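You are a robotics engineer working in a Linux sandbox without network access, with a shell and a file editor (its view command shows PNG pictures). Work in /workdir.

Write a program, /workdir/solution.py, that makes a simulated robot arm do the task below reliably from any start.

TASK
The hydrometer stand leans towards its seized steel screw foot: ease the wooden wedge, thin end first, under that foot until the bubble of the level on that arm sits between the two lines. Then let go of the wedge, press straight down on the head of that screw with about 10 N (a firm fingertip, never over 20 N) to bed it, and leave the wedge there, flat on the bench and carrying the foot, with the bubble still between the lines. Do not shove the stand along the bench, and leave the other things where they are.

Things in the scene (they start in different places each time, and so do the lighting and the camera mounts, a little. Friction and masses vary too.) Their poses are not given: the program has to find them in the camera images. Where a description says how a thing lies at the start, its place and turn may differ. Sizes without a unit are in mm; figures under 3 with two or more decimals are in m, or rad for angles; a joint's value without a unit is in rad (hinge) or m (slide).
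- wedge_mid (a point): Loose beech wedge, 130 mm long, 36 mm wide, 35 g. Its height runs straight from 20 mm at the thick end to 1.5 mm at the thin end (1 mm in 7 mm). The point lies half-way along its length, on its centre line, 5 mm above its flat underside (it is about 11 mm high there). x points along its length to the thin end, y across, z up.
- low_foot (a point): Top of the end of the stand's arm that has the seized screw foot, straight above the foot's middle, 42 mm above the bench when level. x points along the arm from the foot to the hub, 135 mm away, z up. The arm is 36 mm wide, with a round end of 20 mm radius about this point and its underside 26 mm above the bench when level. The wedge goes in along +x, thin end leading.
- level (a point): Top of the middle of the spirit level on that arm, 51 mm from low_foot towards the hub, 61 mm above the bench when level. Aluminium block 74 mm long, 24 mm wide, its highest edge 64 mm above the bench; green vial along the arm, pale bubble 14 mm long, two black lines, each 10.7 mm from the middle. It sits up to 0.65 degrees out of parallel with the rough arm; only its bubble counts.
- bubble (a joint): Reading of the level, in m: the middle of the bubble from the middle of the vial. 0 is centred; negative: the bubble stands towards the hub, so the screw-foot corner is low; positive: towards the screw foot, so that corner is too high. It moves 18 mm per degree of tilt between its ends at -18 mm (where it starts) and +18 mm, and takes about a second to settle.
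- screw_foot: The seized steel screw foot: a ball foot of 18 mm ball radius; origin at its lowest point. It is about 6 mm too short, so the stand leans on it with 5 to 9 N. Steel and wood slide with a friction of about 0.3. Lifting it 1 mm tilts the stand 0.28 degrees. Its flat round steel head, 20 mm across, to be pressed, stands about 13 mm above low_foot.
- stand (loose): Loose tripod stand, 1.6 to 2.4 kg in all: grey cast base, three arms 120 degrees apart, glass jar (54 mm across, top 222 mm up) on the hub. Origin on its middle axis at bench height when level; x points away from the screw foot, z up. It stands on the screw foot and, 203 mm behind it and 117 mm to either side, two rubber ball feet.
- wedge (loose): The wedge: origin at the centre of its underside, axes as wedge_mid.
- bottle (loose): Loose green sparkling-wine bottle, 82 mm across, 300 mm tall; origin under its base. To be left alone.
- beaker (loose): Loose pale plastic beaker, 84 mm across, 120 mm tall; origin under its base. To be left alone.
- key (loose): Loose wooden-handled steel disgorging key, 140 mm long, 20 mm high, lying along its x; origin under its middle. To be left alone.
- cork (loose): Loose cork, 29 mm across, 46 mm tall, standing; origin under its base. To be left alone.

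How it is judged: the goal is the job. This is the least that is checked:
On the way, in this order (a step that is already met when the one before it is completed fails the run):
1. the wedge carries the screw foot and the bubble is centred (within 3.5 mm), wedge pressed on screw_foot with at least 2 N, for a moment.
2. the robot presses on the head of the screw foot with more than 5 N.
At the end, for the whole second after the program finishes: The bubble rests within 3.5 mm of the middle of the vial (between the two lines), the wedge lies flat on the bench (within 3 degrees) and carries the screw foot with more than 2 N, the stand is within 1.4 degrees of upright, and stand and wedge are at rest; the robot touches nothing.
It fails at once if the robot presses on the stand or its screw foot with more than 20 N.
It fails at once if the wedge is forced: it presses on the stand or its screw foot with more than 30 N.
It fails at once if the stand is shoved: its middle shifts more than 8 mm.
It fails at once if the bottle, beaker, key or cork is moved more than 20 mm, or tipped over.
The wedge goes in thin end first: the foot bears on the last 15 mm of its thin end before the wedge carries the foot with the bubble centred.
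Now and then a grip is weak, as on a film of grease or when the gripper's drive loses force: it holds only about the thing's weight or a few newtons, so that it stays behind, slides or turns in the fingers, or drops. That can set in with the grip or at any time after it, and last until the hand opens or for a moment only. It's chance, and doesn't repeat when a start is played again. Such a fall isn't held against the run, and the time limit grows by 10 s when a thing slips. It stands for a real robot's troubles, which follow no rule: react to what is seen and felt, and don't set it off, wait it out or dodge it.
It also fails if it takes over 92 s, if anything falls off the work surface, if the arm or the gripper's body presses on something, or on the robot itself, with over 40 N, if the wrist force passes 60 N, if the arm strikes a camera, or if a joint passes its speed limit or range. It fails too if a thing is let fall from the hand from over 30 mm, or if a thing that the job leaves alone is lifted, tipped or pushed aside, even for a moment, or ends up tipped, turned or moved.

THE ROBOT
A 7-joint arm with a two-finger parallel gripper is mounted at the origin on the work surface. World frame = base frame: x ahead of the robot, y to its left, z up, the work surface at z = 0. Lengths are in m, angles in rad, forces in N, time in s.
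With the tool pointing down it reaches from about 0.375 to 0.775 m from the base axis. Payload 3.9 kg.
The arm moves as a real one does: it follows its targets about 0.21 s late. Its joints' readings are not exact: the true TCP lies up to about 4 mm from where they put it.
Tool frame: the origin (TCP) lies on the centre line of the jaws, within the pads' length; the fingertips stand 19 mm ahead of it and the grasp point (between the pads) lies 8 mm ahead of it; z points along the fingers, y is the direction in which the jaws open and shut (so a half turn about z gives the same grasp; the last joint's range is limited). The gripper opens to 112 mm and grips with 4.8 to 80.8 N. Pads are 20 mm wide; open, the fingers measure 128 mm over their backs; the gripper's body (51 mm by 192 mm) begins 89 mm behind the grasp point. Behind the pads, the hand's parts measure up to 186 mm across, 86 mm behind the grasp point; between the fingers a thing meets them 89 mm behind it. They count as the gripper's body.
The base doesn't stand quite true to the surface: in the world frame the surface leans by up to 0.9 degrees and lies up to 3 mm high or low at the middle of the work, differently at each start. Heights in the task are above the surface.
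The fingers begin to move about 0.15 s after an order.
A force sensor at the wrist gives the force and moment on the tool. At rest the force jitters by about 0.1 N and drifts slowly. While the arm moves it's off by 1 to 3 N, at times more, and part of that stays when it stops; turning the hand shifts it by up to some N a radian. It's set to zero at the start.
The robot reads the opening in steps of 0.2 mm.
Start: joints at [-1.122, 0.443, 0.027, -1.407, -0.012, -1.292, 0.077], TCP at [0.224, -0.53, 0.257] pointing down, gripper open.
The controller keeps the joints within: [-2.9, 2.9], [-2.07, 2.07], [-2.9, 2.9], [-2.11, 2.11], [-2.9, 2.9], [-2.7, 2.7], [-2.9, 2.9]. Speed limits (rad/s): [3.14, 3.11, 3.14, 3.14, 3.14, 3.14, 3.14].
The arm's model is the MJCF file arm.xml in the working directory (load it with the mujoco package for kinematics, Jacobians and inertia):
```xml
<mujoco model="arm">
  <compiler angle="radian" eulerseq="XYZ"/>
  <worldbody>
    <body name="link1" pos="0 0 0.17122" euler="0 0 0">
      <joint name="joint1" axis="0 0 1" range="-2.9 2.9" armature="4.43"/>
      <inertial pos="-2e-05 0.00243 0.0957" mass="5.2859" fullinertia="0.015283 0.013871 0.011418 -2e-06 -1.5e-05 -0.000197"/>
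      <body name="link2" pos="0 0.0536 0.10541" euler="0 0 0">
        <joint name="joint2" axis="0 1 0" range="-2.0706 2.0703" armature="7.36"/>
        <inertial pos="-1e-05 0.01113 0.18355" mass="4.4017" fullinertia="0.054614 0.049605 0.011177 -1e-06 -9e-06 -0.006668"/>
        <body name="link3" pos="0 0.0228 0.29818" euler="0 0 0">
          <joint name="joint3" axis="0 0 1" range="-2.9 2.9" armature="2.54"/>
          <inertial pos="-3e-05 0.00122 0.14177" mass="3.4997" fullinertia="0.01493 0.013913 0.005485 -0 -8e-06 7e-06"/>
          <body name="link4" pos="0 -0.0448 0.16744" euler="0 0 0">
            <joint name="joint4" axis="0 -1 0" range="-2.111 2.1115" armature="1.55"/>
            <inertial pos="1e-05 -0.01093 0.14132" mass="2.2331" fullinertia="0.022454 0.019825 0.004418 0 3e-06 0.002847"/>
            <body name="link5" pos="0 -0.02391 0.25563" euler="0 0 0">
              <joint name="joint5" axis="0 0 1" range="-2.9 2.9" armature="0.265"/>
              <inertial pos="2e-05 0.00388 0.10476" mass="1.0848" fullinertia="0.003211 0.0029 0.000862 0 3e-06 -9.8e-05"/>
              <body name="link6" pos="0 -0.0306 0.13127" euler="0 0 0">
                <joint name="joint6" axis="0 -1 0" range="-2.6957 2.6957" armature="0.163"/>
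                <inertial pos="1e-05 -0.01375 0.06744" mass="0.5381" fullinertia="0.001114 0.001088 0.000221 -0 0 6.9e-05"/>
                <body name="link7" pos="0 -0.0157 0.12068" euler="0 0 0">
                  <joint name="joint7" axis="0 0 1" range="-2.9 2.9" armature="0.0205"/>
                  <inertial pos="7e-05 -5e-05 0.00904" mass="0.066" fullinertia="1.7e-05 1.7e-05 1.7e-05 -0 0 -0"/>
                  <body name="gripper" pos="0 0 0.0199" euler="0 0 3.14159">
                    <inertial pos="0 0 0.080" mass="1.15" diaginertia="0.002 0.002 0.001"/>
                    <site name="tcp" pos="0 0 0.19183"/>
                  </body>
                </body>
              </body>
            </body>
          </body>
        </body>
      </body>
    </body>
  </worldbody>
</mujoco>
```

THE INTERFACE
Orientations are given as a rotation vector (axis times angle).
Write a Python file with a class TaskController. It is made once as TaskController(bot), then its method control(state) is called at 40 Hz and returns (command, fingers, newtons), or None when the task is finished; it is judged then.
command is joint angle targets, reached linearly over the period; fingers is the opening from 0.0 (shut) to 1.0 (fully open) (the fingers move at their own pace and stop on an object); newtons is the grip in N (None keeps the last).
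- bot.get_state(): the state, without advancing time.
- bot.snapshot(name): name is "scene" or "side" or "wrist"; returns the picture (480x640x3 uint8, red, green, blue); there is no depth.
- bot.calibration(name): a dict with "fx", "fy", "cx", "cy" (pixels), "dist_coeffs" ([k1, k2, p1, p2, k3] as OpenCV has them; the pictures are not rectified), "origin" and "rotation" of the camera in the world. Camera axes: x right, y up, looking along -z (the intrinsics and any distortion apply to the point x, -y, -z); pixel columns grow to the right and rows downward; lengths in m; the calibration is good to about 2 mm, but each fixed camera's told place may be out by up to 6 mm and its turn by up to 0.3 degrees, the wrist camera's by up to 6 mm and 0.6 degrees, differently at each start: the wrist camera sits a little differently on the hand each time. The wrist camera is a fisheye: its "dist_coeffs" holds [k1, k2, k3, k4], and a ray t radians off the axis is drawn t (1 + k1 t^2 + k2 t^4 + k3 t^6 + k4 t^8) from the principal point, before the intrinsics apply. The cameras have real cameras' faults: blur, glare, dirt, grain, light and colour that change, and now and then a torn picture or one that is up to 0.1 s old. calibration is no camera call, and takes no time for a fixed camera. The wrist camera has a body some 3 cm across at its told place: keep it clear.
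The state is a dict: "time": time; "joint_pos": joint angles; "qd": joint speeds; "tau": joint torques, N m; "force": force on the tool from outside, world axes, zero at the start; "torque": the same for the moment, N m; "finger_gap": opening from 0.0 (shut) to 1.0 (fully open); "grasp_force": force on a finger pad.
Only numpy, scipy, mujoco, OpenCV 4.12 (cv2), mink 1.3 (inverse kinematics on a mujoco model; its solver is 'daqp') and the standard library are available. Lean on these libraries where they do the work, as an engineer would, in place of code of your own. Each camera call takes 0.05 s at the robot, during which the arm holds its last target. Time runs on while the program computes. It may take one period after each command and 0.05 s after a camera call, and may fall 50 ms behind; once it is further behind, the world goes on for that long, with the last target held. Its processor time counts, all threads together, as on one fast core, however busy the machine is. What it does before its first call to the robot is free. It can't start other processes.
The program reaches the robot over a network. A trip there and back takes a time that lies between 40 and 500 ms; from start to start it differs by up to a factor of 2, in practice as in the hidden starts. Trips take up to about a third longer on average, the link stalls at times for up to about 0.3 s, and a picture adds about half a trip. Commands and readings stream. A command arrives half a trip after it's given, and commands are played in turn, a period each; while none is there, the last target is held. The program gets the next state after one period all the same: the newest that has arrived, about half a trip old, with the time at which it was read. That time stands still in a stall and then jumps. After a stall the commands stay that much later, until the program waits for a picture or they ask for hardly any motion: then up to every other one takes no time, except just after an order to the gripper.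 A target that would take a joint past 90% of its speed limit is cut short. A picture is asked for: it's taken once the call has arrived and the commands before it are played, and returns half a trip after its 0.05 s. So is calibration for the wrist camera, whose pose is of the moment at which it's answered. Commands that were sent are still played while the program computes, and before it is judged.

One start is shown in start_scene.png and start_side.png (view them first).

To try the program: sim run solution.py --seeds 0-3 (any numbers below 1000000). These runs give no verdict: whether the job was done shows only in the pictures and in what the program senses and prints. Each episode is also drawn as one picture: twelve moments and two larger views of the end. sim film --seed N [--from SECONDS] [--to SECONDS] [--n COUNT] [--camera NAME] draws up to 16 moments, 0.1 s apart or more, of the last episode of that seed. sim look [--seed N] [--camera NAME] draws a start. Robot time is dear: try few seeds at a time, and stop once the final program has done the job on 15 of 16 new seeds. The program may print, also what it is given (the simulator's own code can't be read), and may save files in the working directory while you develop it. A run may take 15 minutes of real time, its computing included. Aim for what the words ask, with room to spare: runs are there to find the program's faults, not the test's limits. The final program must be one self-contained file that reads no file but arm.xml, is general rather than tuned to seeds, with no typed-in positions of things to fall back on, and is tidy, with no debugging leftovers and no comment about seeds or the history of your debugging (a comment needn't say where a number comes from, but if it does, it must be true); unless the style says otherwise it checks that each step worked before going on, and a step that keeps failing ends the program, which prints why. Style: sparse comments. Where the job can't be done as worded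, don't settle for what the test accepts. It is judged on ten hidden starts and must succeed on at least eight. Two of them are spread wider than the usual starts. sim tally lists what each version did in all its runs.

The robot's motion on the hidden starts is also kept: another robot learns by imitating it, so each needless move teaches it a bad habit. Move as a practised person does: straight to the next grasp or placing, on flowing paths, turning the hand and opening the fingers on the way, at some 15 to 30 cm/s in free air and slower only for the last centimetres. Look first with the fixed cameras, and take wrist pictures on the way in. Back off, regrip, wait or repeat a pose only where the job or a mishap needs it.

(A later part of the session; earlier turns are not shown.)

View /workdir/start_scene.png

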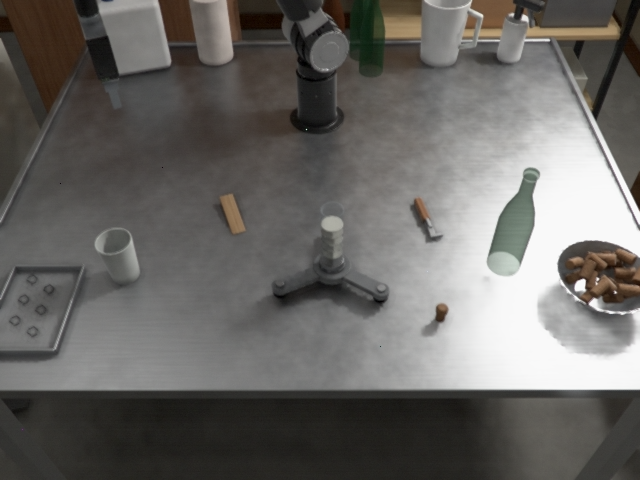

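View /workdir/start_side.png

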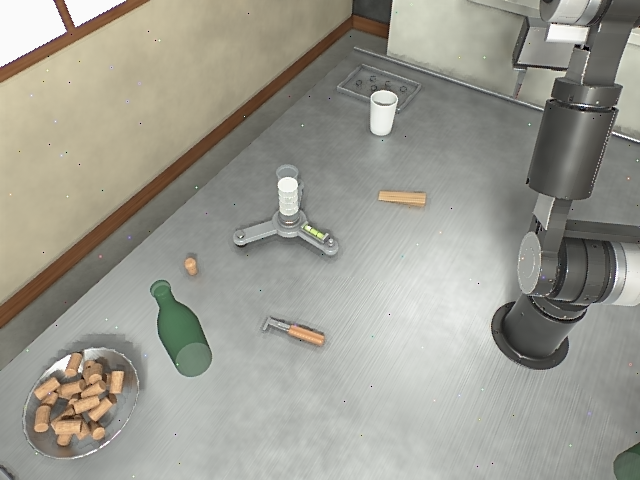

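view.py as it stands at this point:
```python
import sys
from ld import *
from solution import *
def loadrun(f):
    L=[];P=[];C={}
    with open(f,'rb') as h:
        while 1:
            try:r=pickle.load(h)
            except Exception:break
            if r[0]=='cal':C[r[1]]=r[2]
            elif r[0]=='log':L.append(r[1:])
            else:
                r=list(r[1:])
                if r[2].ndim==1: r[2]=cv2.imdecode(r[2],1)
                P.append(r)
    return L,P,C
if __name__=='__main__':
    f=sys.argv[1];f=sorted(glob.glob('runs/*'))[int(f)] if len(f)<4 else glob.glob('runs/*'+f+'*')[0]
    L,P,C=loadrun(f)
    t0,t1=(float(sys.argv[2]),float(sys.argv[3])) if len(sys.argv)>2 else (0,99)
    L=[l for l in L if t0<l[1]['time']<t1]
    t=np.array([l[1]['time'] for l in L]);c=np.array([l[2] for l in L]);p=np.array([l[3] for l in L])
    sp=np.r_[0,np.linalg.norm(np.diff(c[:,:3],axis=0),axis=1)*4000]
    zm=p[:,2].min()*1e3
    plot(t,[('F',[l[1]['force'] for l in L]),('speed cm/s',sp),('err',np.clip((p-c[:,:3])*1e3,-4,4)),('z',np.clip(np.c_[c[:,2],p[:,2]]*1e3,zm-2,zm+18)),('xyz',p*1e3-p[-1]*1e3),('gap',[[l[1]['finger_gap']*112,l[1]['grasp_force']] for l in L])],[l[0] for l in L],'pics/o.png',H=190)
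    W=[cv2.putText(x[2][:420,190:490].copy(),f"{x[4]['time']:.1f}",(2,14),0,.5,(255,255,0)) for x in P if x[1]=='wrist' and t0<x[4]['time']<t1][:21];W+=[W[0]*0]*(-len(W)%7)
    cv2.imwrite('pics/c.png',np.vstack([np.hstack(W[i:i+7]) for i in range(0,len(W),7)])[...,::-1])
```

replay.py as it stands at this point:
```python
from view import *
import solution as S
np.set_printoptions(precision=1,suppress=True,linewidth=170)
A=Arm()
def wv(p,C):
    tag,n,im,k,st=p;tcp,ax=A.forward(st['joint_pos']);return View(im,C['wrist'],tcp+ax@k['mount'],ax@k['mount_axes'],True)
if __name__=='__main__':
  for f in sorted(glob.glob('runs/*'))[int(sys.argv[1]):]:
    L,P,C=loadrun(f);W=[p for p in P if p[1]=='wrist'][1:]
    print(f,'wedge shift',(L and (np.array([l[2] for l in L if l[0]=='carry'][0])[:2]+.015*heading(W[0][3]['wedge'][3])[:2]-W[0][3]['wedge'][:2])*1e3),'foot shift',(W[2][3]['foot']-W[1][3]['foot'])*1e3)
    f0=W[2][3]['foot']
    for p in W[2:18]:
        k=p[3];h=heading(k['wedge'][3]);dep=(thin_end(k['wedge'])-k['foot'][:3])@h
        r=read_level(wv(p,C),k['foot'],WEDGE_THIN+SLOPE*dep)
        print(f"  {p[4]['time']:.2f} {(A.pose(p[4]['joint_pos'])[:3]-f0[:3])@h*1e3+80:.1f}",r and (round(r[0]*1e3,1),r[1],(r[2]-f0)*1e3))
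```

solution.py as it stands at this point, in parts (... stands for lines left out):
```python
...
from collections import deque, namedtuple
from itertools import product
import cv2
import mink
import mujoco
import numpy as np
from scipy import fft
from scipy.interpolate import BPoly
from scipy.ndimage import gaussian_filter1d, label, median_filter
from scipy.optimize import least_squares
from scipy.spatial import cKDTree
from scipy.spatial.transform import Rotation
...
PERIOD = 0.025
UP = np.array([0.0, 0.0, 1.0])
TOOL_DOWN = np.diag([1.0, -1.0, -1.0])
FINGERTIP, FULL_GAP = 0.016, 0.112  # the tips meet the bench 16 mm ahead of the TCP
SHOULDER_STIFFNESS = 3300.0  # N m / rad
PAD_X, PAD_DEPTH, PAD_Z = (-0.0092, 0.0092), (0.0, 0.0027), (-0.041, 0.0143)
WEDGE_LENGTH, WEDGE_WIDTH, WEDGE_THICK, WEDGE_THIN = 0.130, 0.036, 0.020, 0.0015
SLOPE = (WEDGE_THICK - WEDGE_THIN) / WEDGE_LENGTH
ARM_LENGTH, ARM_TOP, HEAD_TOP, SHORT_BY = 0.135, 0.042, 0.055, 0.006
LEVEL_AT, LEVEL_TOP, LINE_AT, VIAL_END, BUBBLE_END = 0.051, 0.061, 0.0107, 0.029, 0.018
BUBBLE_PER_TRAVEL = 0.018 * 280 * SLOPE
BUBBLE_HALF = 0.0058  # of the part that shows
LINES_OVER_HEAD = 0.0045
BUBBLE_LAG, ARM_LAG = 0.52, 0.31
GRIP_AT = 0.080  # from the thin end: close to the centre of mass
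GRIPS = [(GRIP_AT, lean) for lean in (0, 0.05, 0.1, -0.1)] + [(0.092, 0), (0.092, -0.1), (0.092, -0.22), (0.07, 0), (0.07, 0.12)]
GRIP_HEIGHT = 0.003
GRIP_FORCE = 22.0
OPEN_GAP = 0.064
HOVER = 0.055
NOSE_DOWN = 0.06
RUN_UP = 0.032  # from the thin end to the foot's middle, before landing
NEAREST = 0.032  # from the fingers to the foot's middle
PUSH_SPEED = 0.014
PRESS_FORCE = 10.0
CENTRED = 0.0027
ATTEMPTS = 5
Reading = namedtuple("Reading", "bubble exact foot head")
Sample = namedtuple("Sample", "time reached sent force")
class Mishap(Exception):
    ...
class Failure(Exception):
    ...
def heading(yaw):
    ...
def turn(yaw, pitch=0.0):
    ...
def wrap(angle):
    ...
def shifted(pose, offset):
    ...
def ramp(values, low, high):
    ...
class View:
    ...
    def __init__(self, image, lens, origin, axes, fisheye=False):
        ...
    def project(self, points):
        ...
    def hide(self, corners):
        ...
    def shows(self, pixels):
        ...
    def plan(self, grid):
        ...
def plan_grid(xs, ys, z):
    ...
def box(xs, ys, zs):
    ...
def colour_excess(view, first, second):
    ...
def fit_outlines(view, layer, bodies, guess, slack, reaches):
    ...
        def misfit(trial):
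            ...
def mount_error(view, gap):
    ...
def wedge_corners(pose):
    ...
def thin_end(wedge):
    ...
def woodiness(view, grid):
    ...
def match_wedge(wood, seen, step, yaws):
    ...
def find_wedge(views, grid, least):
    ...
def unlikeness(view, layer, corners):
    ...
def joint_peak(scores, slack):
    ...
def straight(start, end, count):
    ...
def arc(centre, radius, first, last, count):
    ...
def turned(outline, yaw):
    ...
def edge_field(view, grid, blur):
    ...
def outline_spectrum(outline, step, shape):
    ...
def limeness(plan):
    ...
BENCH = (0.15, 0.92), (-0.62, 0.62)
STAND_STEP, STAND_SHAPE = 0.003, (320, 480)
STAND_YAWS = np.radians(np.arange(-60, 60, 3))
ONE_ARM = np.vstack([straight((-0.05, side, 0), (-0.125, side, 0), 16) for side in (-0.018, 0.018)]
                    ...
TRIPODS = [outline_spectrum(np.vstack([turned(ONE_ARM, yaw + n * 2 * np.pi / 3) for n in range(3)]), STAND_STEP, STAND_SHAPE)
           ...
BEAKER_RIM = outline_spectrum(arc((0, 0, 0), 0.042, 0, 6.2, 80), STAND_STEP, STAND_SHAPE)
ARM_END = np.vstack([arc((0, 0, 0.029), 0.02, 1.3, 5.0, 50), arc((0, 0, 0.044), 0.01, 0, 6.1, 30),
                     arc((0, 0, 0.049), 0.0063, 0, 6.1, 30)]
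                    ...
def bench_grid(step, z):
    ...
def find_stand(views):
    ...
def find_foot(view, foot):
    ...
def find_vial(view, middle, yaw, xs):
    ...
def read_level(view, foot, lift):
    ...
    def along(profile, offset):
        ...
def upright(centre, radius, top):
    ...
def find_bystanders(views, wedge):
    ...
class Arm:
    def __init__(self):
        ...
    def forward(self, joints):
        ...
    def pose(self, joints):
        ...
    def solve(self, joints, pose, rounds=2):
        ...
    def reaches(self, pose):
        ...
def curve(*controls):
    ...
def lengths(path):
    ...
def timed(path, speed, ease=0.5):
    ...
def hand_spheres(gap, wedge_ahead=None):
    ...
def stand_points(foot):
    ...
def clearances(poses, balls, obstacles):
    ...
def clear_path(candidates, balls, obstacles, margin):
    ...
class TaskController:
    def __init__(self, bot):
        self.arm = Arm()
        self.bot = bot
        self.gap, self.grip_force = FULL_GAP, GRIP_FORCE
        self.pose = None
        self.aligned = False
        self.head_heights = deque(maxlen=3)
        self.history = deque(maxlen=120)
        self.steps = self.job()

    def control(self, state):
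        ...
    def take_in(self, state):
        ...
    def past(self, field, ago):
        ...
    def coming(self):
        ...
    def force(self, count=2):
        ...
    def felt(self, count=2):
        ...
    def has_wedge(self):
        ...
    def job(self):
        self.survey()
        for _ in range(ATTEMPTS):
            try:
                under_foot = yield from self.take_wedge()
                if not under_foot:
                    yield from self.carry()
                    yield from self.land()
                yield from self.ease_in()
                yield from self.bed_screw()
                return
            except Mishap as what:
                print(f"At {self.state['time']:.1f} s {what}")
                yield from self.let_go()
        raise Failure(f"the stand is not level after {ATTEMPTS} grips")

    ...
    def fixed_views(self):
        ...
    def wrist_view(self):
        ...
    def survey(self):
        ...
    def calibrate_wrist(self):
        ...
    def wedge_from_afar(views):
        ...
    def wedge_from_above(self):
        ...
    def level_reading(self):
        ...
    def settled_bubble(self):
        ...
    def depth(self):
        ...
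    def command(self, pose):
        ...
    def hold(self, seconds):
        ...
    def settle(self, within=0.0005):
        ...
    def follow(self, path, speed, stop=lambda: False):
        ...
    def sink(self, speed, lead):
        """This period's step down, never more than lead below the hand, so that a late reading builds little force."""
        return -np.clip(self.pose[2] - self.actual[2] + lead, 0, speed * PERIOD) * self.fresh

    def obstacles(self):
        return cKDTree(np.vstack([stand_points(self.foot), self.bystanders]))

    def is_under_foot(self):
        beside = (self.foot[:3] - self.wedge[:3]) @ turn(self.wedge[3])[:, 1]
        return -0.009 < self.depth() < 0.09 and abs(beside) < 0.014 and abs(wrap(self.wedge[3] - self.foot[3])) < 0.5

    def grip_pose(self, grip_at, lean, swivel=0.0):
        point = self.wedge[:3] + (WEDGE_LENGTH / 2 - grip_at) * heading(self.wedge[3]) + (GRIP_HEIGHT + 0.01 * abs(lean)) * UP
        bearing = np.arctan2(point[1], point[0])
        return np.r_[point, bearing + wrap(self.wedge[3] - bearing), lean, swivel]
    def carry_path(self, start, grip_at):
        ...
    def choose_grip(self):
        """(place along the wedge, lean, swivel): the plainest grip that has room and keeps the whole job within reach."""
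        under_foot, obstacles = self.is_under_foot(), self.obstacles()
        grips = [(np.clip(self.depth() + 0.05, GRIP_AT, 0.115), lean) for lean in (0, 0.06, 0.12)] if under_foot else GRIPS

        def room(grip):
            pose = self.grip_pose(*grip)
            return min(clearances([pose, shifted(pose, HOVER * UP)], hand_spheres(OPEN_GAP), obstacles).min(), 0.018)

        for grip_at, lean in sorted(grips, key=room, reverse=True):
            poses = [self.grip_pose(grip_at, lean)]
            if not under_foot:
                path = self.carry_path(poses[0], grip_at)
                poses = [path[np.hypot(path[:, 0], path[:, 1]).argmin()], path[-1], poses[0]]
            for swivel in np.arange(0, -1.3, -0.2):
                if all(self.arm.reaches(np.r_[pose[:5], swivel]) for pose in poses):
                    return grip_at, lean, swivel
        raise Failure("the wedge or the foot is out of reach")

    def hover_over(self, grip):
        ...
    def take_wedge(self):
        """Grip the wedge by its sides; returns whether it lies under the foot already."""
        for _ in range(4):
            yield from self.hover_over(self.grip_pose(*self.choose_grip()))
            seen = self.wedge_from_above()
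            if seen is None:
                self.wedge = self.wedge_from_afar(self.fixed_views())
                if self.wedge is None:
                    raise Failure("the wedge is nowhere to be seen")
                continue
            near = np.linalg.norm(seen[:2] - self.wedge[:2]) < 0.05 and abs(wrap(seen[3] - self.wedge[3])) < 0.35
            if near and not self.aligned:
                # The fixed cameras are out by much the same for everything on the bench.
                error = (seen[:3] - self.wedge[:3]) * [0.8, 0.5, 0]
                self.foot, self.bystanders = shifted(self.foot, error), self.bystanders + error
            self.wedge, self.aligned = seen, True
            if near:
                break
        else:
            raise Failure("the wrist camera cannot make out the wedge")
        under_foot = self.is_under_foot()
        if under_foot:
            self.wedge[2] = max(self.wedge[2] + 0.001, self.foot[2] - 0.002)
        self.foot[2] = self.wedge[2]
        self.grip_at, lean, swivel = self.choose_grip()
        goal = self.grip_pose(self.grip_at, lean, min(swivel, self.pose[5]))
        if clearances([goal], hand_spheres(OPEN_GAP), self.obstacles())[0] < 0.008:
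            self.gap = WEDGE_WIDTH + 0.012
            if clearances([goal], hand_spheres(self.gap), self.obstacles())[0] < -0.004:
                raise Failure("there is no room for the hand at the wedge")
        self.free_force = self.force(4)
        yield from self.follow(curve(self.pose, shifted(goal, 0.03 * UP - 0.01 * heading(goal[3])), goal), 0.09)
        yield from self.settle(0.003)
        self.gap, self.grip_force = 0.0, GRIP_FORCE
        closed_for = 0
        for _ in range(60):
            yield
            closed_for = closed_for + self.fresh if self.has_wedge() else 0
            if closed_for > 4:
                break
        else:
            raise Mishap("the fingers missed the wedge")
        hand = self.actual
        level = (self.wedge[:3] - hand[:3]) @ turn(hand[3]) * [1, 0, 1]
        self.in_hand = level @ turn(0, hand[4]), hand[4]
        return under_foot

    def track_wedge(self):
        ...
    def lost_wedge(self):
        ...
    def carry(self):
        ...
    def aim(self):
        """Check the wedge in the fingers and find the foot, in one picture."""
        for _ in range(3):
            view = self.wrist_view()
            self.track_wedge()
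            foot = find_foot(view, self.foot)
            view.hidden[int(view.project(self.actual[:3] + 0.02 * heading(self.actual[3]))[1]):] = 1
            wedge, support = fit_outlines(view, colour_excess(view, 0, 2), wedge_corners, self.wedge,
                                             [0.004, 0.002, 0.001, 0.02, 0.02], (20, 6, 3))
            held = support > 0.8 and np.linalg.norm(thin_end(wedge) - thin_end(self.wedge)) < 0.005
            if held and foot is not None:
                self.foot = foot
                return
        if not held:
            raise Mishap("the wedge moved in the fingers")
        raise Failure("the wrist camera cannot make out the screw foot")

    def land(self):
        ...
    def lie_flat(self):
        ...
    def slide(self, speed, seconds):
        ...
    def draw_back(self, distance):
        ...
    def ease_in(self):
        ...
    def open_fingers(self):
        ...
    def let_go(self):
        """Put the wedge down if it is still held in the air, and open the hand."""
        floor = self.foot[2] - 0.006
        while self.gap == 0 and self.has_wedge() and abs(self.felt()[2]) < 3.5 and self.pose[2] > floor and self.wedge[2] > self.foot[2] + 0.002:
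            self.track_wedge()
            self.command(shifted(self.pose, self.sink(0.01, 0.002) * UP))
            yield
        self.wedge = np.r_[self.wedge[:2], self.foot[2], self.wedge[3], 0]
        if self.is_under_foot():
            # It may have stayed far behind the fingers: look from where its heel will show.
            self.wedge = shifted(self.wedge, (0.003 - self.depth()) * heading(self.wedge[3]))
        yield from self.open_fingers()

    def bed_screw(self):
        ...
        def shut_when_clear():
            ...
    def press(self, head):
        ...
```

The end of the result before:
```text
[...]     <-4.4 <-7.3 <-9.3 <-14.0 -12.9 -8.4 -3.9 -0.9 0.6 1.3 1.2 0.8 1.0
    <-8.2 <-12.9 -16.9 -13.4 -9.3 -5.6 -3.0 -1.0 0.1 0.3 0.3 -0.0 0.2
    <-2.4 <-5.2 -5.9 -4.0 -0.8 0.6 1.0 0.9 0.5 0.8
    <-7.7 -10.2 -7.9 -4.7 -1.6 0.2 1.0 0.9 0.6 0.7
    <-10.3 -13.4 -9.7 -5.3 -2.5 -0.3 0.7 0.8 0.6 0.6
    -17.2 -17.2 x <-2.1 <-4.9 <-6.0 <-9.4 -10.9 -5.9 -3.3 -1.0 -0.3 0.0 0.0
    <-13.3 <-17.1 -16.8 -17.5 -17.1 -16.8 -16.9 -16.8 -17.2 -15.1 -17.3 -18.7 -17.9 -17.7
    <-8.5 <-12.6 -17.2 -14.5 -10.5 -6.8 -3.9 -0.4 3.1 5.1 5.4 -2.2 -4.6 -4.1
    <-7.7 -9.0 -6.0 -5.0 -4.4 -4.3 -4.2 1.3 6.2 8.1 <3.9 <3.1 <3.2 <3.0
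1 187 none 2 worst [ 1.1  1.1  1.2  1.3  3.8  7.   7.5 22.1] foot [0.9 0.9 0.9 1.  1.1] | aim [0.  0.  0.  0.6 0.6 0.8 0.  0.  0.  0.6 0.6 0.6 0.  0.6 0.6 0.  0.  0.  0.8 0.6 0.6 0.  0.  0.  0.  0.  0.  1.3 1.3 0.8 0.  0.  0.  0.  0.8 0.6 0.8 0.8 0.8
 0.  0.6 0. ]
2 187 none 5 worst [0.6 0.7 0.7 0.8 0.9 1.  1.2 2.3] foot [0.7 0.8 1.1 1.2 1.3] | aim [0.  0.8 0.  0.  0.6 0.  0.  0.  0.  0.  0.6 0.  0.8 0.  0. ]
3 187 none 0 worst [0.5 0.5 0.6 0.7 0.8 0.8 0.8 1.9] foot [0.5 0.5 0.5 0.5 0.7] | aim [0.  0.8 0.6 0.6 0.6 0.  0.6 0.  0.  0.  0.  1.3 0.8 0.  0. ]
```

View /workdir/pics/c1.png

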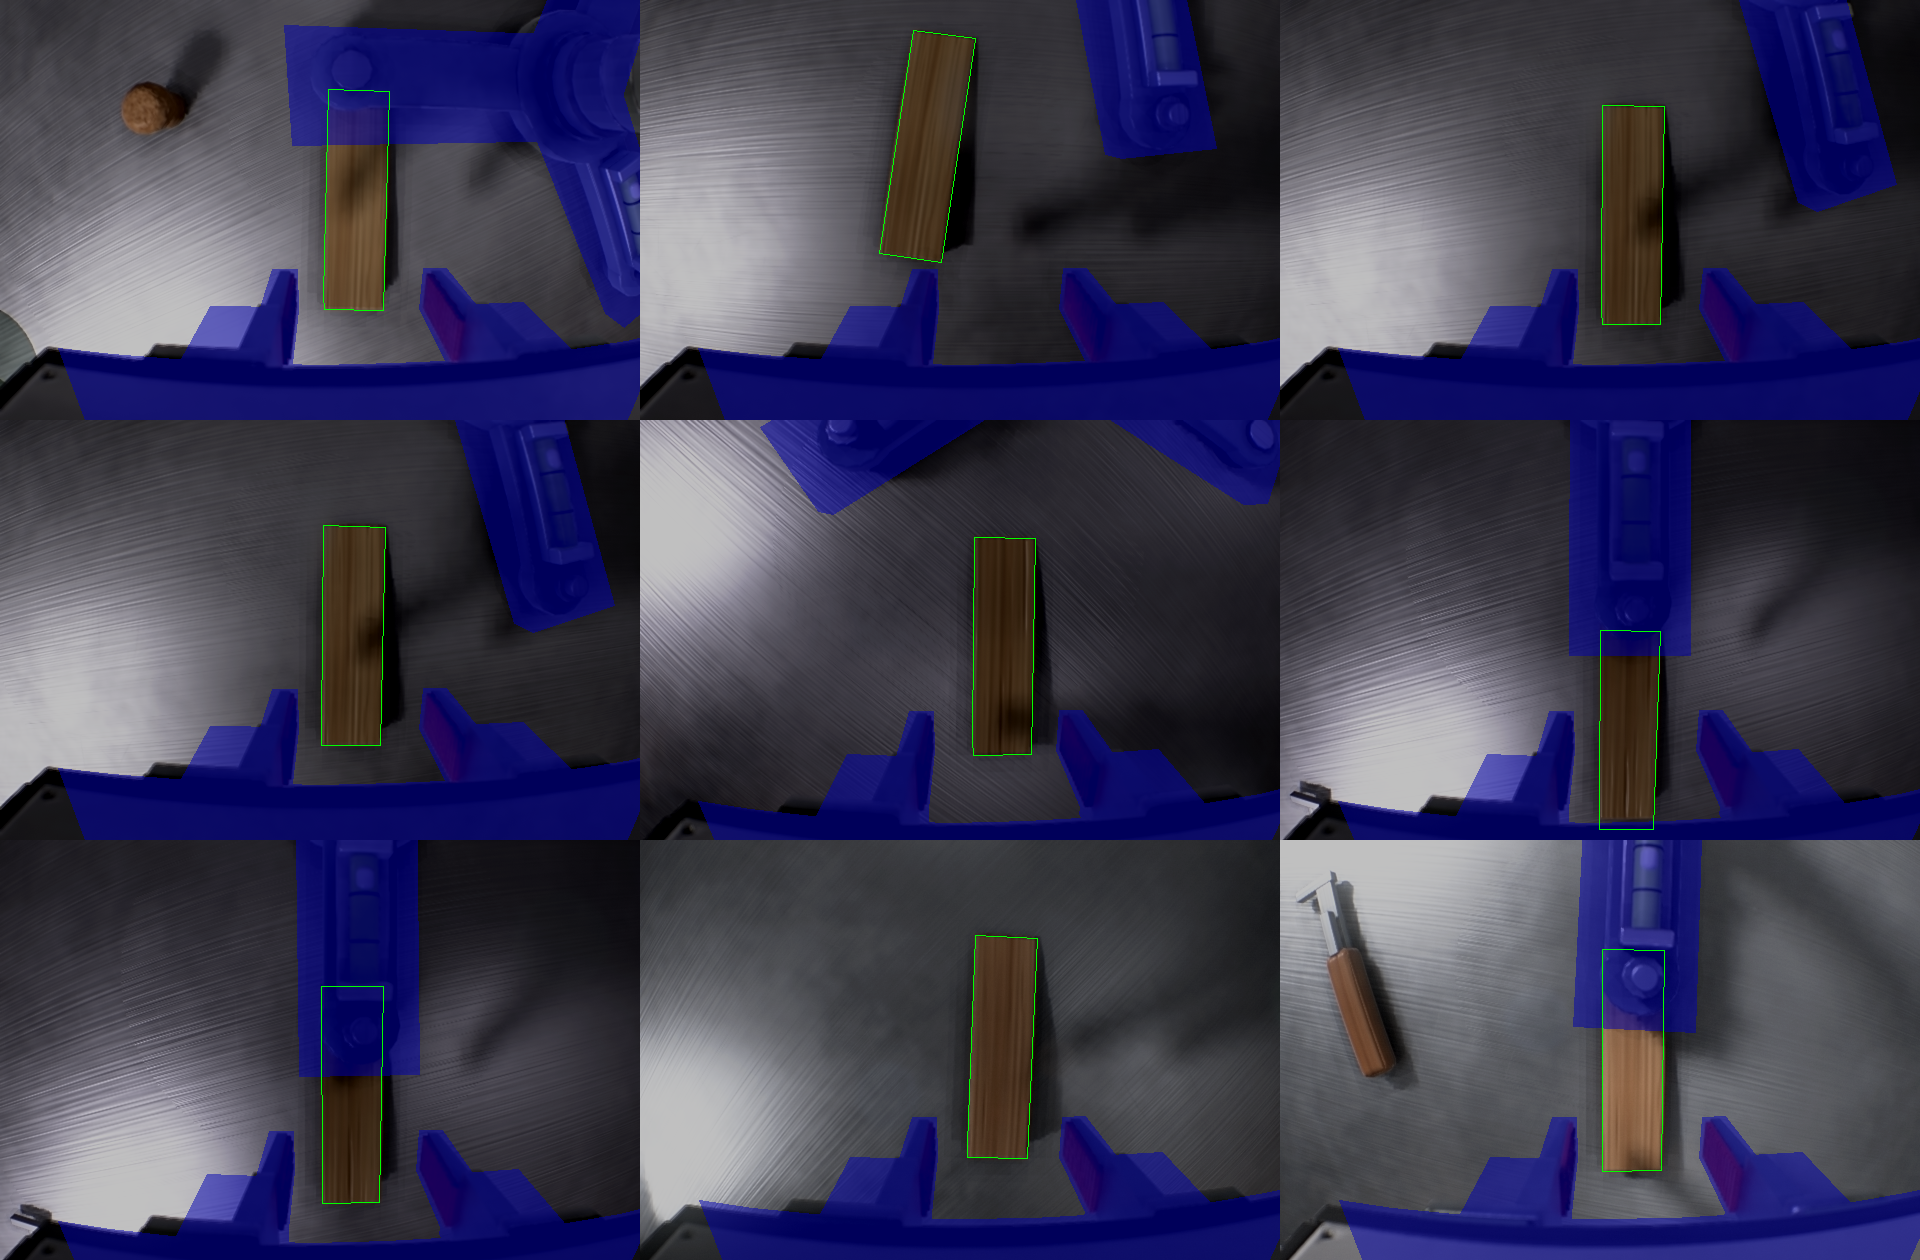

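```bash
cd /workdir; python - <<'E'
s=open('solution.py').read()
def rep(a,b):
    global s
    assert s.count(a)==1,a
    s=s.replace(a,b)
rep('''        return -0.009 < self.depth() < 0.09 and abs(beside) < 0.014 and abs(wrap(self.wedge[3] - self.foot[3])) < 0.5
''','''        on_course = abs(beside) < (0.014 if self.depth() > -0.009 else 0.006) and abs(wrap(self.wedge[3] - self.foot[3])) < 0.4
        return self.foot_seen and on_course and -0.04 < self.depth() < 0.09
''')
rep("    def is_under_foot(self):\n",'    def is_under_foot(self):\n        """Whether the wedge lies under the foot, or so that a straight push takes it there."""\n')
rep("        if self.is_under_foot():\n            # It may","        if self.is_under_foot() and self.depth() > 0.003:\n            # It may")
s=s.replace("is_under_foot","is_lined_up").replace("under_foot","lined_up")
rep("returns whether it lies under the foot already.","returns whether it is lined up with the foot already.")
rep('''                self.foot = foot
                return''','''                self.foot, self.foot_seen = foot, True
                return''')
rep("        self.aligned = False\n","        self.aligned = self.foot_seen = False\n")
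open('solution.py','w').write(s)
E
run(){ (cat solution.py dbg_tail.py; echo "MODE='$1'"; cat inj.py) > dbg_$1.py; sim run dbg_$1.py --seeds $2 | grep -v drawn; }
run push0 118 > l1 & run push1 116 > l2 & wait; run stay 100 > l3 & run after 114 > l4 & wait; cat l1 l2 l3 l4
```

```text
seed 118: ran (38.23 s, 0.65 s of it while the program computed)
  peaks (forces smoothed over 0.04 s; joint_speed as a share of its limit): {'wrist_N': 32.32, 'joint_speed': 0.24}
  printed:
    /workdir/runs/r1799221860643258740.pk
    mount [  82.5  -15.  -176.8] aim shift [  3. -12.   0.   0.] foot [ 0.519  0.143  0.    -0.105] posture [0.06 0.  ]
    bench 0.4 -> -1.9
    At 18.7 s the wedge slid in the fingers
    head err 0.9 off [ 0.1 -0.2] press 13.7 stand moved [1.6 2.4]
    Done: the screw is bedded and the bubble rests at +0.1 mm
    hover_over@0.0 take_wedge@5.2 carry@7.3 land@9.4 ease_in@13.1 open_fingers@18.5 hover_over@19.0 take_wedge@20.2 ease_in@22.6 open_fingers@29.3 bed_screw@29.8 settled_bubble@31.3 press@31.6 bed_screw@35.4 settled_bubble@36.4 @36.7
    reads  4.1:<-9.1 10.2:<-14.0 15.0:-17.9 20.0:-18.2 24.9:-18.4 29.8:-17.7 34.7:-17.6 39.6:-17.5 4.0:<-7.4 9.9:<-11.4 12.7:<-14.7 17.1:-13.5 21.6:-9.3 26.5:-5.5 31.6:-2.2 33.0:-0.5 33.8:0.2 33.9:0.1 34.1:-0.3 34.0:0.1
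1 run
seed 116: ran (33.3 s, 0.59 s of it while the program computed)
  peaks (forces smoothed over 0.04 s; joint_speed as a share of its limit): {'wrist_N': 20.94, 'joint_speed': 0.34}
  printed:
    /workdir/runs/r1799221860645596942.pk
    mount [  78.   -13.8 -176. ] aim shift [  4.2 -11.4   0.    0. ] foot [0.501 0.037 0.003 0.419] posture [ 0.06 -0.6 ]
    bench 2.8 -> 2.3
    At 18.4 s the wedge slid in the fingers
    head err -0.7 off [-1.9 -1.3] press 9.6 stand moved [1.  4.2]
    Done: the screw is bedded and the bubble rests at -0.4 mm
    hover_over@0.0 take_wedge@5.2 carry@7.3 land@10.2 ease_in@13.5 open_fingers@18.3 hover_over@18.7 take_wedge@19.9 ease_in@21.9 open_fingers@24.8 bed_screw@25.2 settled_bubble@26.7 press@27.0 bed_screw@30.6 settled_bubble@31.5 @31.8
    reads  4.0:<-3.2 9.4:<-6.5 11.1:<-9.0 16.9:-13.0 23.0:-11.8 27.8:-11.2 32.6:-11.2 16.2:<-11.1 15.3:-11.5 18.7:-10.8 24.3:-5.9 29.0:-3.3 30.1:-1.5 30.9:-0.7 29.5:-0.3 29.9:-0.3 30.0:-0.5 29.9:-0.4
1 run
seed 100: ran (32.63 s, 0.88 s of it while the program computed)
  peaks (forces smoothed over 0.04 s; joint_speed as a share of its limit): {'wrist_N': 12.15, 'joint_speed': 0.25}
  printed:
    /workdir/runs/r1799221893086241495.pk
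    At 7.1 s the wedge slipped out of the fingers
    mount [  86.8  -16.6 -174. ] aim shift [ 1.2 -9.   0.   0. ] foot [ 0.488  0.066 -0.001 -0.367] posture [ 0.06 -0.8 ]
    bench -0.6 -> 0.8
    head err 0.2 off [-1.  -0.9] press 9.6 stand moved [2.  1.2]
    Done: the screw is bedded and the bubble rests at +0.0 mm
    hover_over@0.0 take_wedge@3.3 carry@5.4 open_fingers@7.1 hover_over@7.7 take_wedge@10.3 carry@12.3 land@15.9 ease_in@19.0 open_fingers@24.3 bed_screw@24.8 settled_bubble@26.2 press@26.5 bed_screw@29.9 settled_bubble@30.9 @31.2
    reads  2.3:<-9.5 8.4:<-14.8 12.4:-16.7 17.0:-10.8 21.9:-6.4 26.5:-4.1 28.3:-1.7 29.8:-0.6 29.7:0.0 29.9:0.1 30.4:-0.3 30.1:0.0
1 run
seed 114: ran (32.85 s, 0.61 s of it while the program computed)
  peaks (forces smoothed over 0.04 s; joint_speed as a share of its limit): {'wrist_N': 16.38, 'joint_speed': 0.27}
  printed:
    /workdir/runs/r1799221893070705454.pk
    mount [  84.5  -17.4 -178.3] aim shift [1.2 0.6 0.  0. ] foot [ 0.553 -0.159 -0.003  0.052] posture [0.06 0.  ]
    bench -3.3 -> -0.7
    At 18.4 s the bubble went to -4.3 mm on letting go
    head err -0.4 off [-1.5 -0.9] press 9.6 stand moved [0.  3.4]
    Done: the screw is bedded and the bubble rests at +0.2 mm
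    hover_over@0.0 take_wedge@4.4 carry@6.5 land@9.1 ease_in@11.8 open_fingers@16.1 bed_screw@16.5 settled_bubble@18.1 open_fingers@18.3 hover_over@19.0 take_wedge@20.3 ease_in@22.2 open_fingers@24.6 bed_screw@25.1 settled_bubble@26.6 press@26.9 bed_screw@30.1 settled_bubble@31.1 @31.4
    reads  5.1:<-11.0 10.5:<-15.8 14.8:-11.7 19.6:-7.5 22.0:-5.2 22.1:-4.4 22.2:-4.3 22.1:-4.3 23.4:-4.3 23.4:-4.4 23.2:-4.5 26.7:-3.0 29.0:-1.0 29.5:-0.2 28.8:0.3 28.9:0.3 28.8:0.0 28.8:0.2
1 run
```

```bash
cd /workdir; python view.py 643258740 18 37
```

View /workdir/pics/o.png

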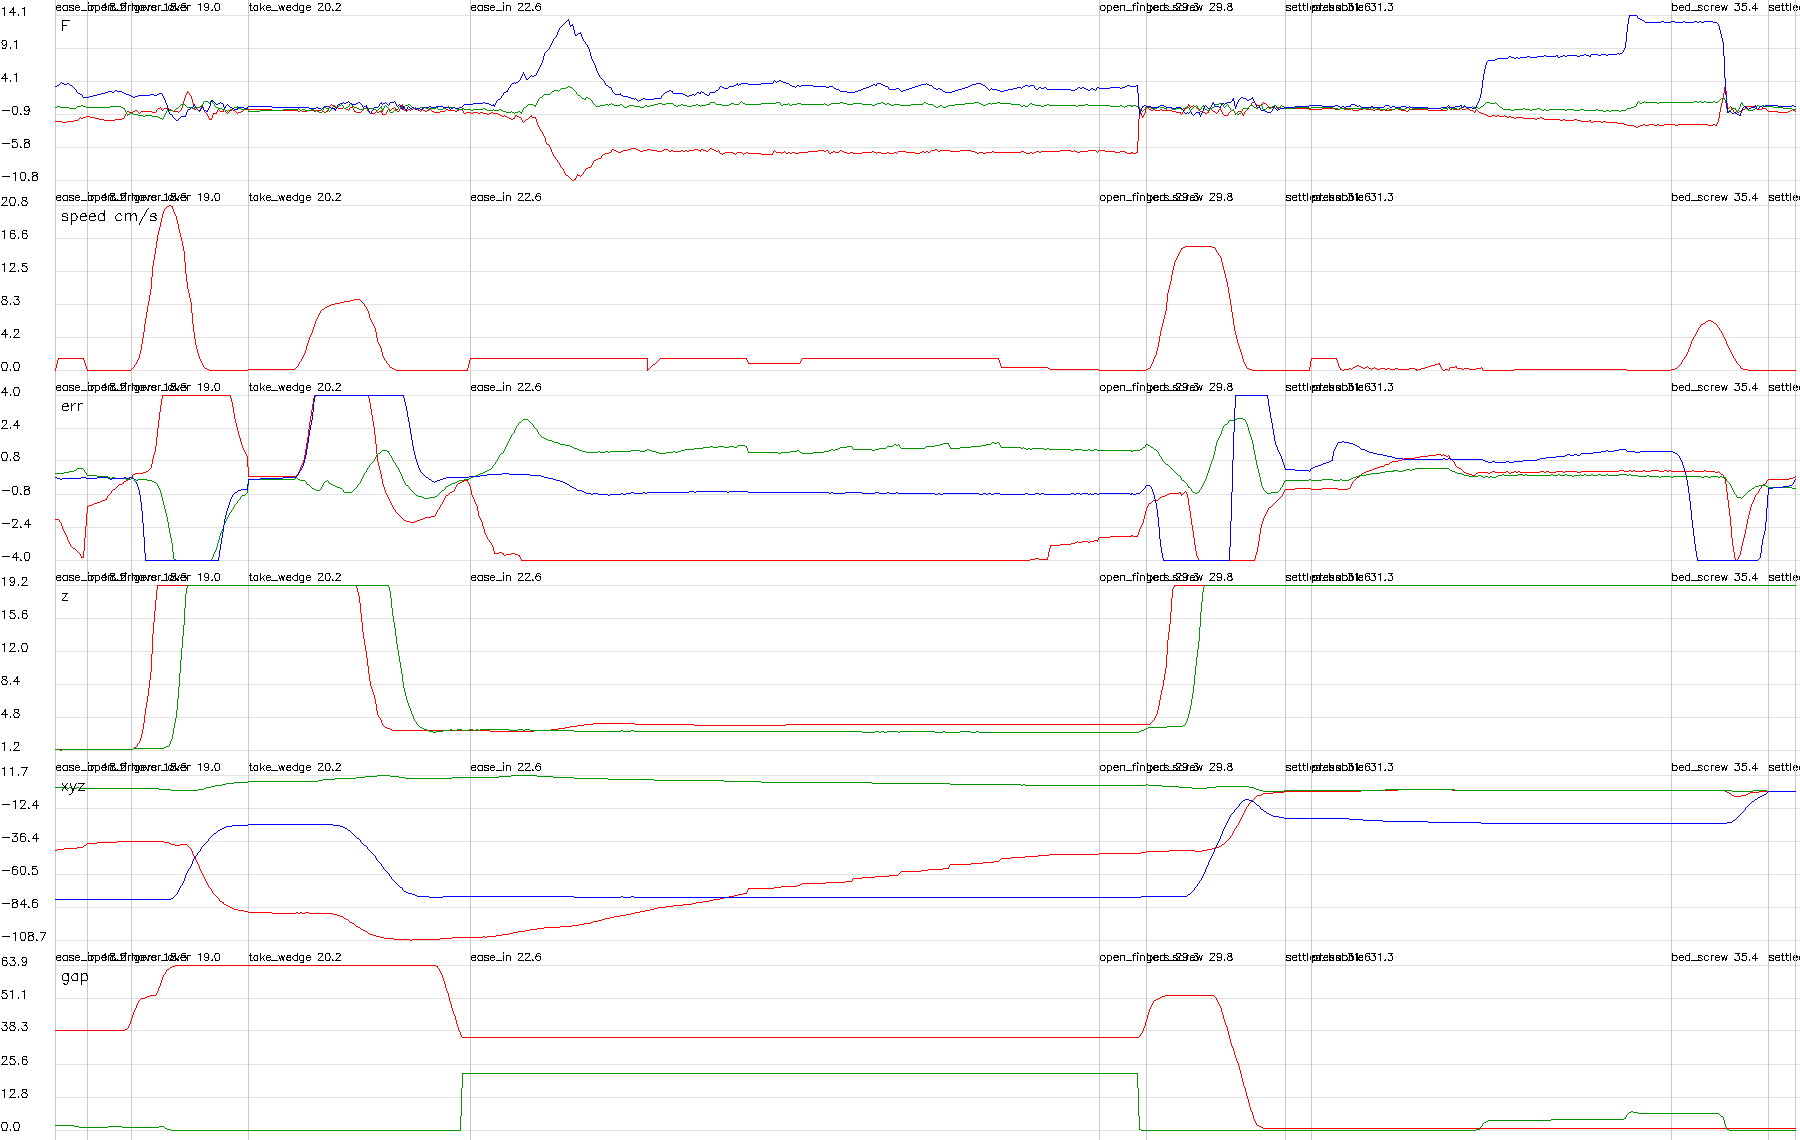

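```bash
cd /workdir; cat > t9.py <<'E'
from replay import *
for f in sorted(glob.glob('runs/*'))[int(sys.argv[1]):]:
    L,P,C=loadrun(f);pr=[l for l in L if l[0]=='press']
    F=np.array([l[1]['force'] for l in L]);k=np.linalg.norm(F,axis=1).argmax()
    s=f"{f[-9:]} peak {F[k]} {L[k][0]} {L[k][1]['time']:.1f}"
    if pr:
        fz=np.array([l[1]['force'][2] for l in pr])-pr[0][1]['force'][2];i=np.argmax(fz>1.5);r=np.hypot(*pr[0][3][:2])
        s+=f" | r {r:.2f} lead {(pr[i-1][3][2]-pr[i-1][2][2])*1e3:.2f} give10 {r*r/.33:.2f} first {fz[i+14]:.1f} max {fz.max():.1f} t {i/40:.1f} {len(fz)/40:.1f}"
    print(s)
E
python t9.py 8; python view.py 643258740 4 15
```

View /workdir/pics/o.png

```text
885572.pk peak [-6.3  1.3 14.9] ease_in 14.2 | r 0.51 lead 0.71 give10 0.78 first 7.7 max 9.7 t 3.6 5.0
120300.pk peak [-5.3  0.5 14.1] ease_in 11.3 | r 0.52 lead 0.75 give10 0.83 first 7.2 max 9.7 t 5.3 6.8
438496.pk peak [-1.4 -0.5  2.3] hover_over 2.7
910358.pk peak [-3.9 -0.5 14.3] ease_in 14.0 | r 0.48 lead 0.63 give10 0.70 first 8.6 max 9.6 t 2.3 3.4
927096.pk peak [-5.  -1.7 12.3] ease_in 25.3 | r 0.46 lead 0.63 give10 0.63 first 9.5 max 9.7 t 1.9 2.7
805361.pk peak [-9.6  8.2 28. ] ease_in 21.1 | r 0.59 lead 1.07 give10 1.07 first 6.6 max 9.4 t 1.2 3.1
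519583.pk peak [-5.1 -2.7 18.1] ease_in 21.7 | r 0.49 lead 0.72 give10 0.72 first 7.5 max 9.7 t 1.6 3.0
706599.pk peak [-9.3 -0.8 17.2] ease_in 54.7 | r 0.50 lead 0.76 give10 0.76 first 7.6 max 9.6 t 1.9 3.4
258740.pk peak [-16.3   2.8  28.3] ease_in 13.7 | r 0.54 lead 0.88 give10 0.88 first 7.2 max 13.7 t 1.6 3.6
596942.pk peak [-11.5  -3.9  15.3] ease_in 22.5 | r 0.50 lead 0.76 give10 0.76 first 7.7 max 9.7 t 2.1 3.5
705454.pk peak [-11.3   4.5  12.1] ease_in 23.1 | r 0.57 lead 1.00 give10 0.99 first 7.2 max 9.6 t 1.8 3.2
241495.pk peak [-8.4  3.1  8.6] ease_in 20.2 | r 0.49 lead 0.74 give10 0.74 first 7.0 max 9.6 t 1.8 3.3
```

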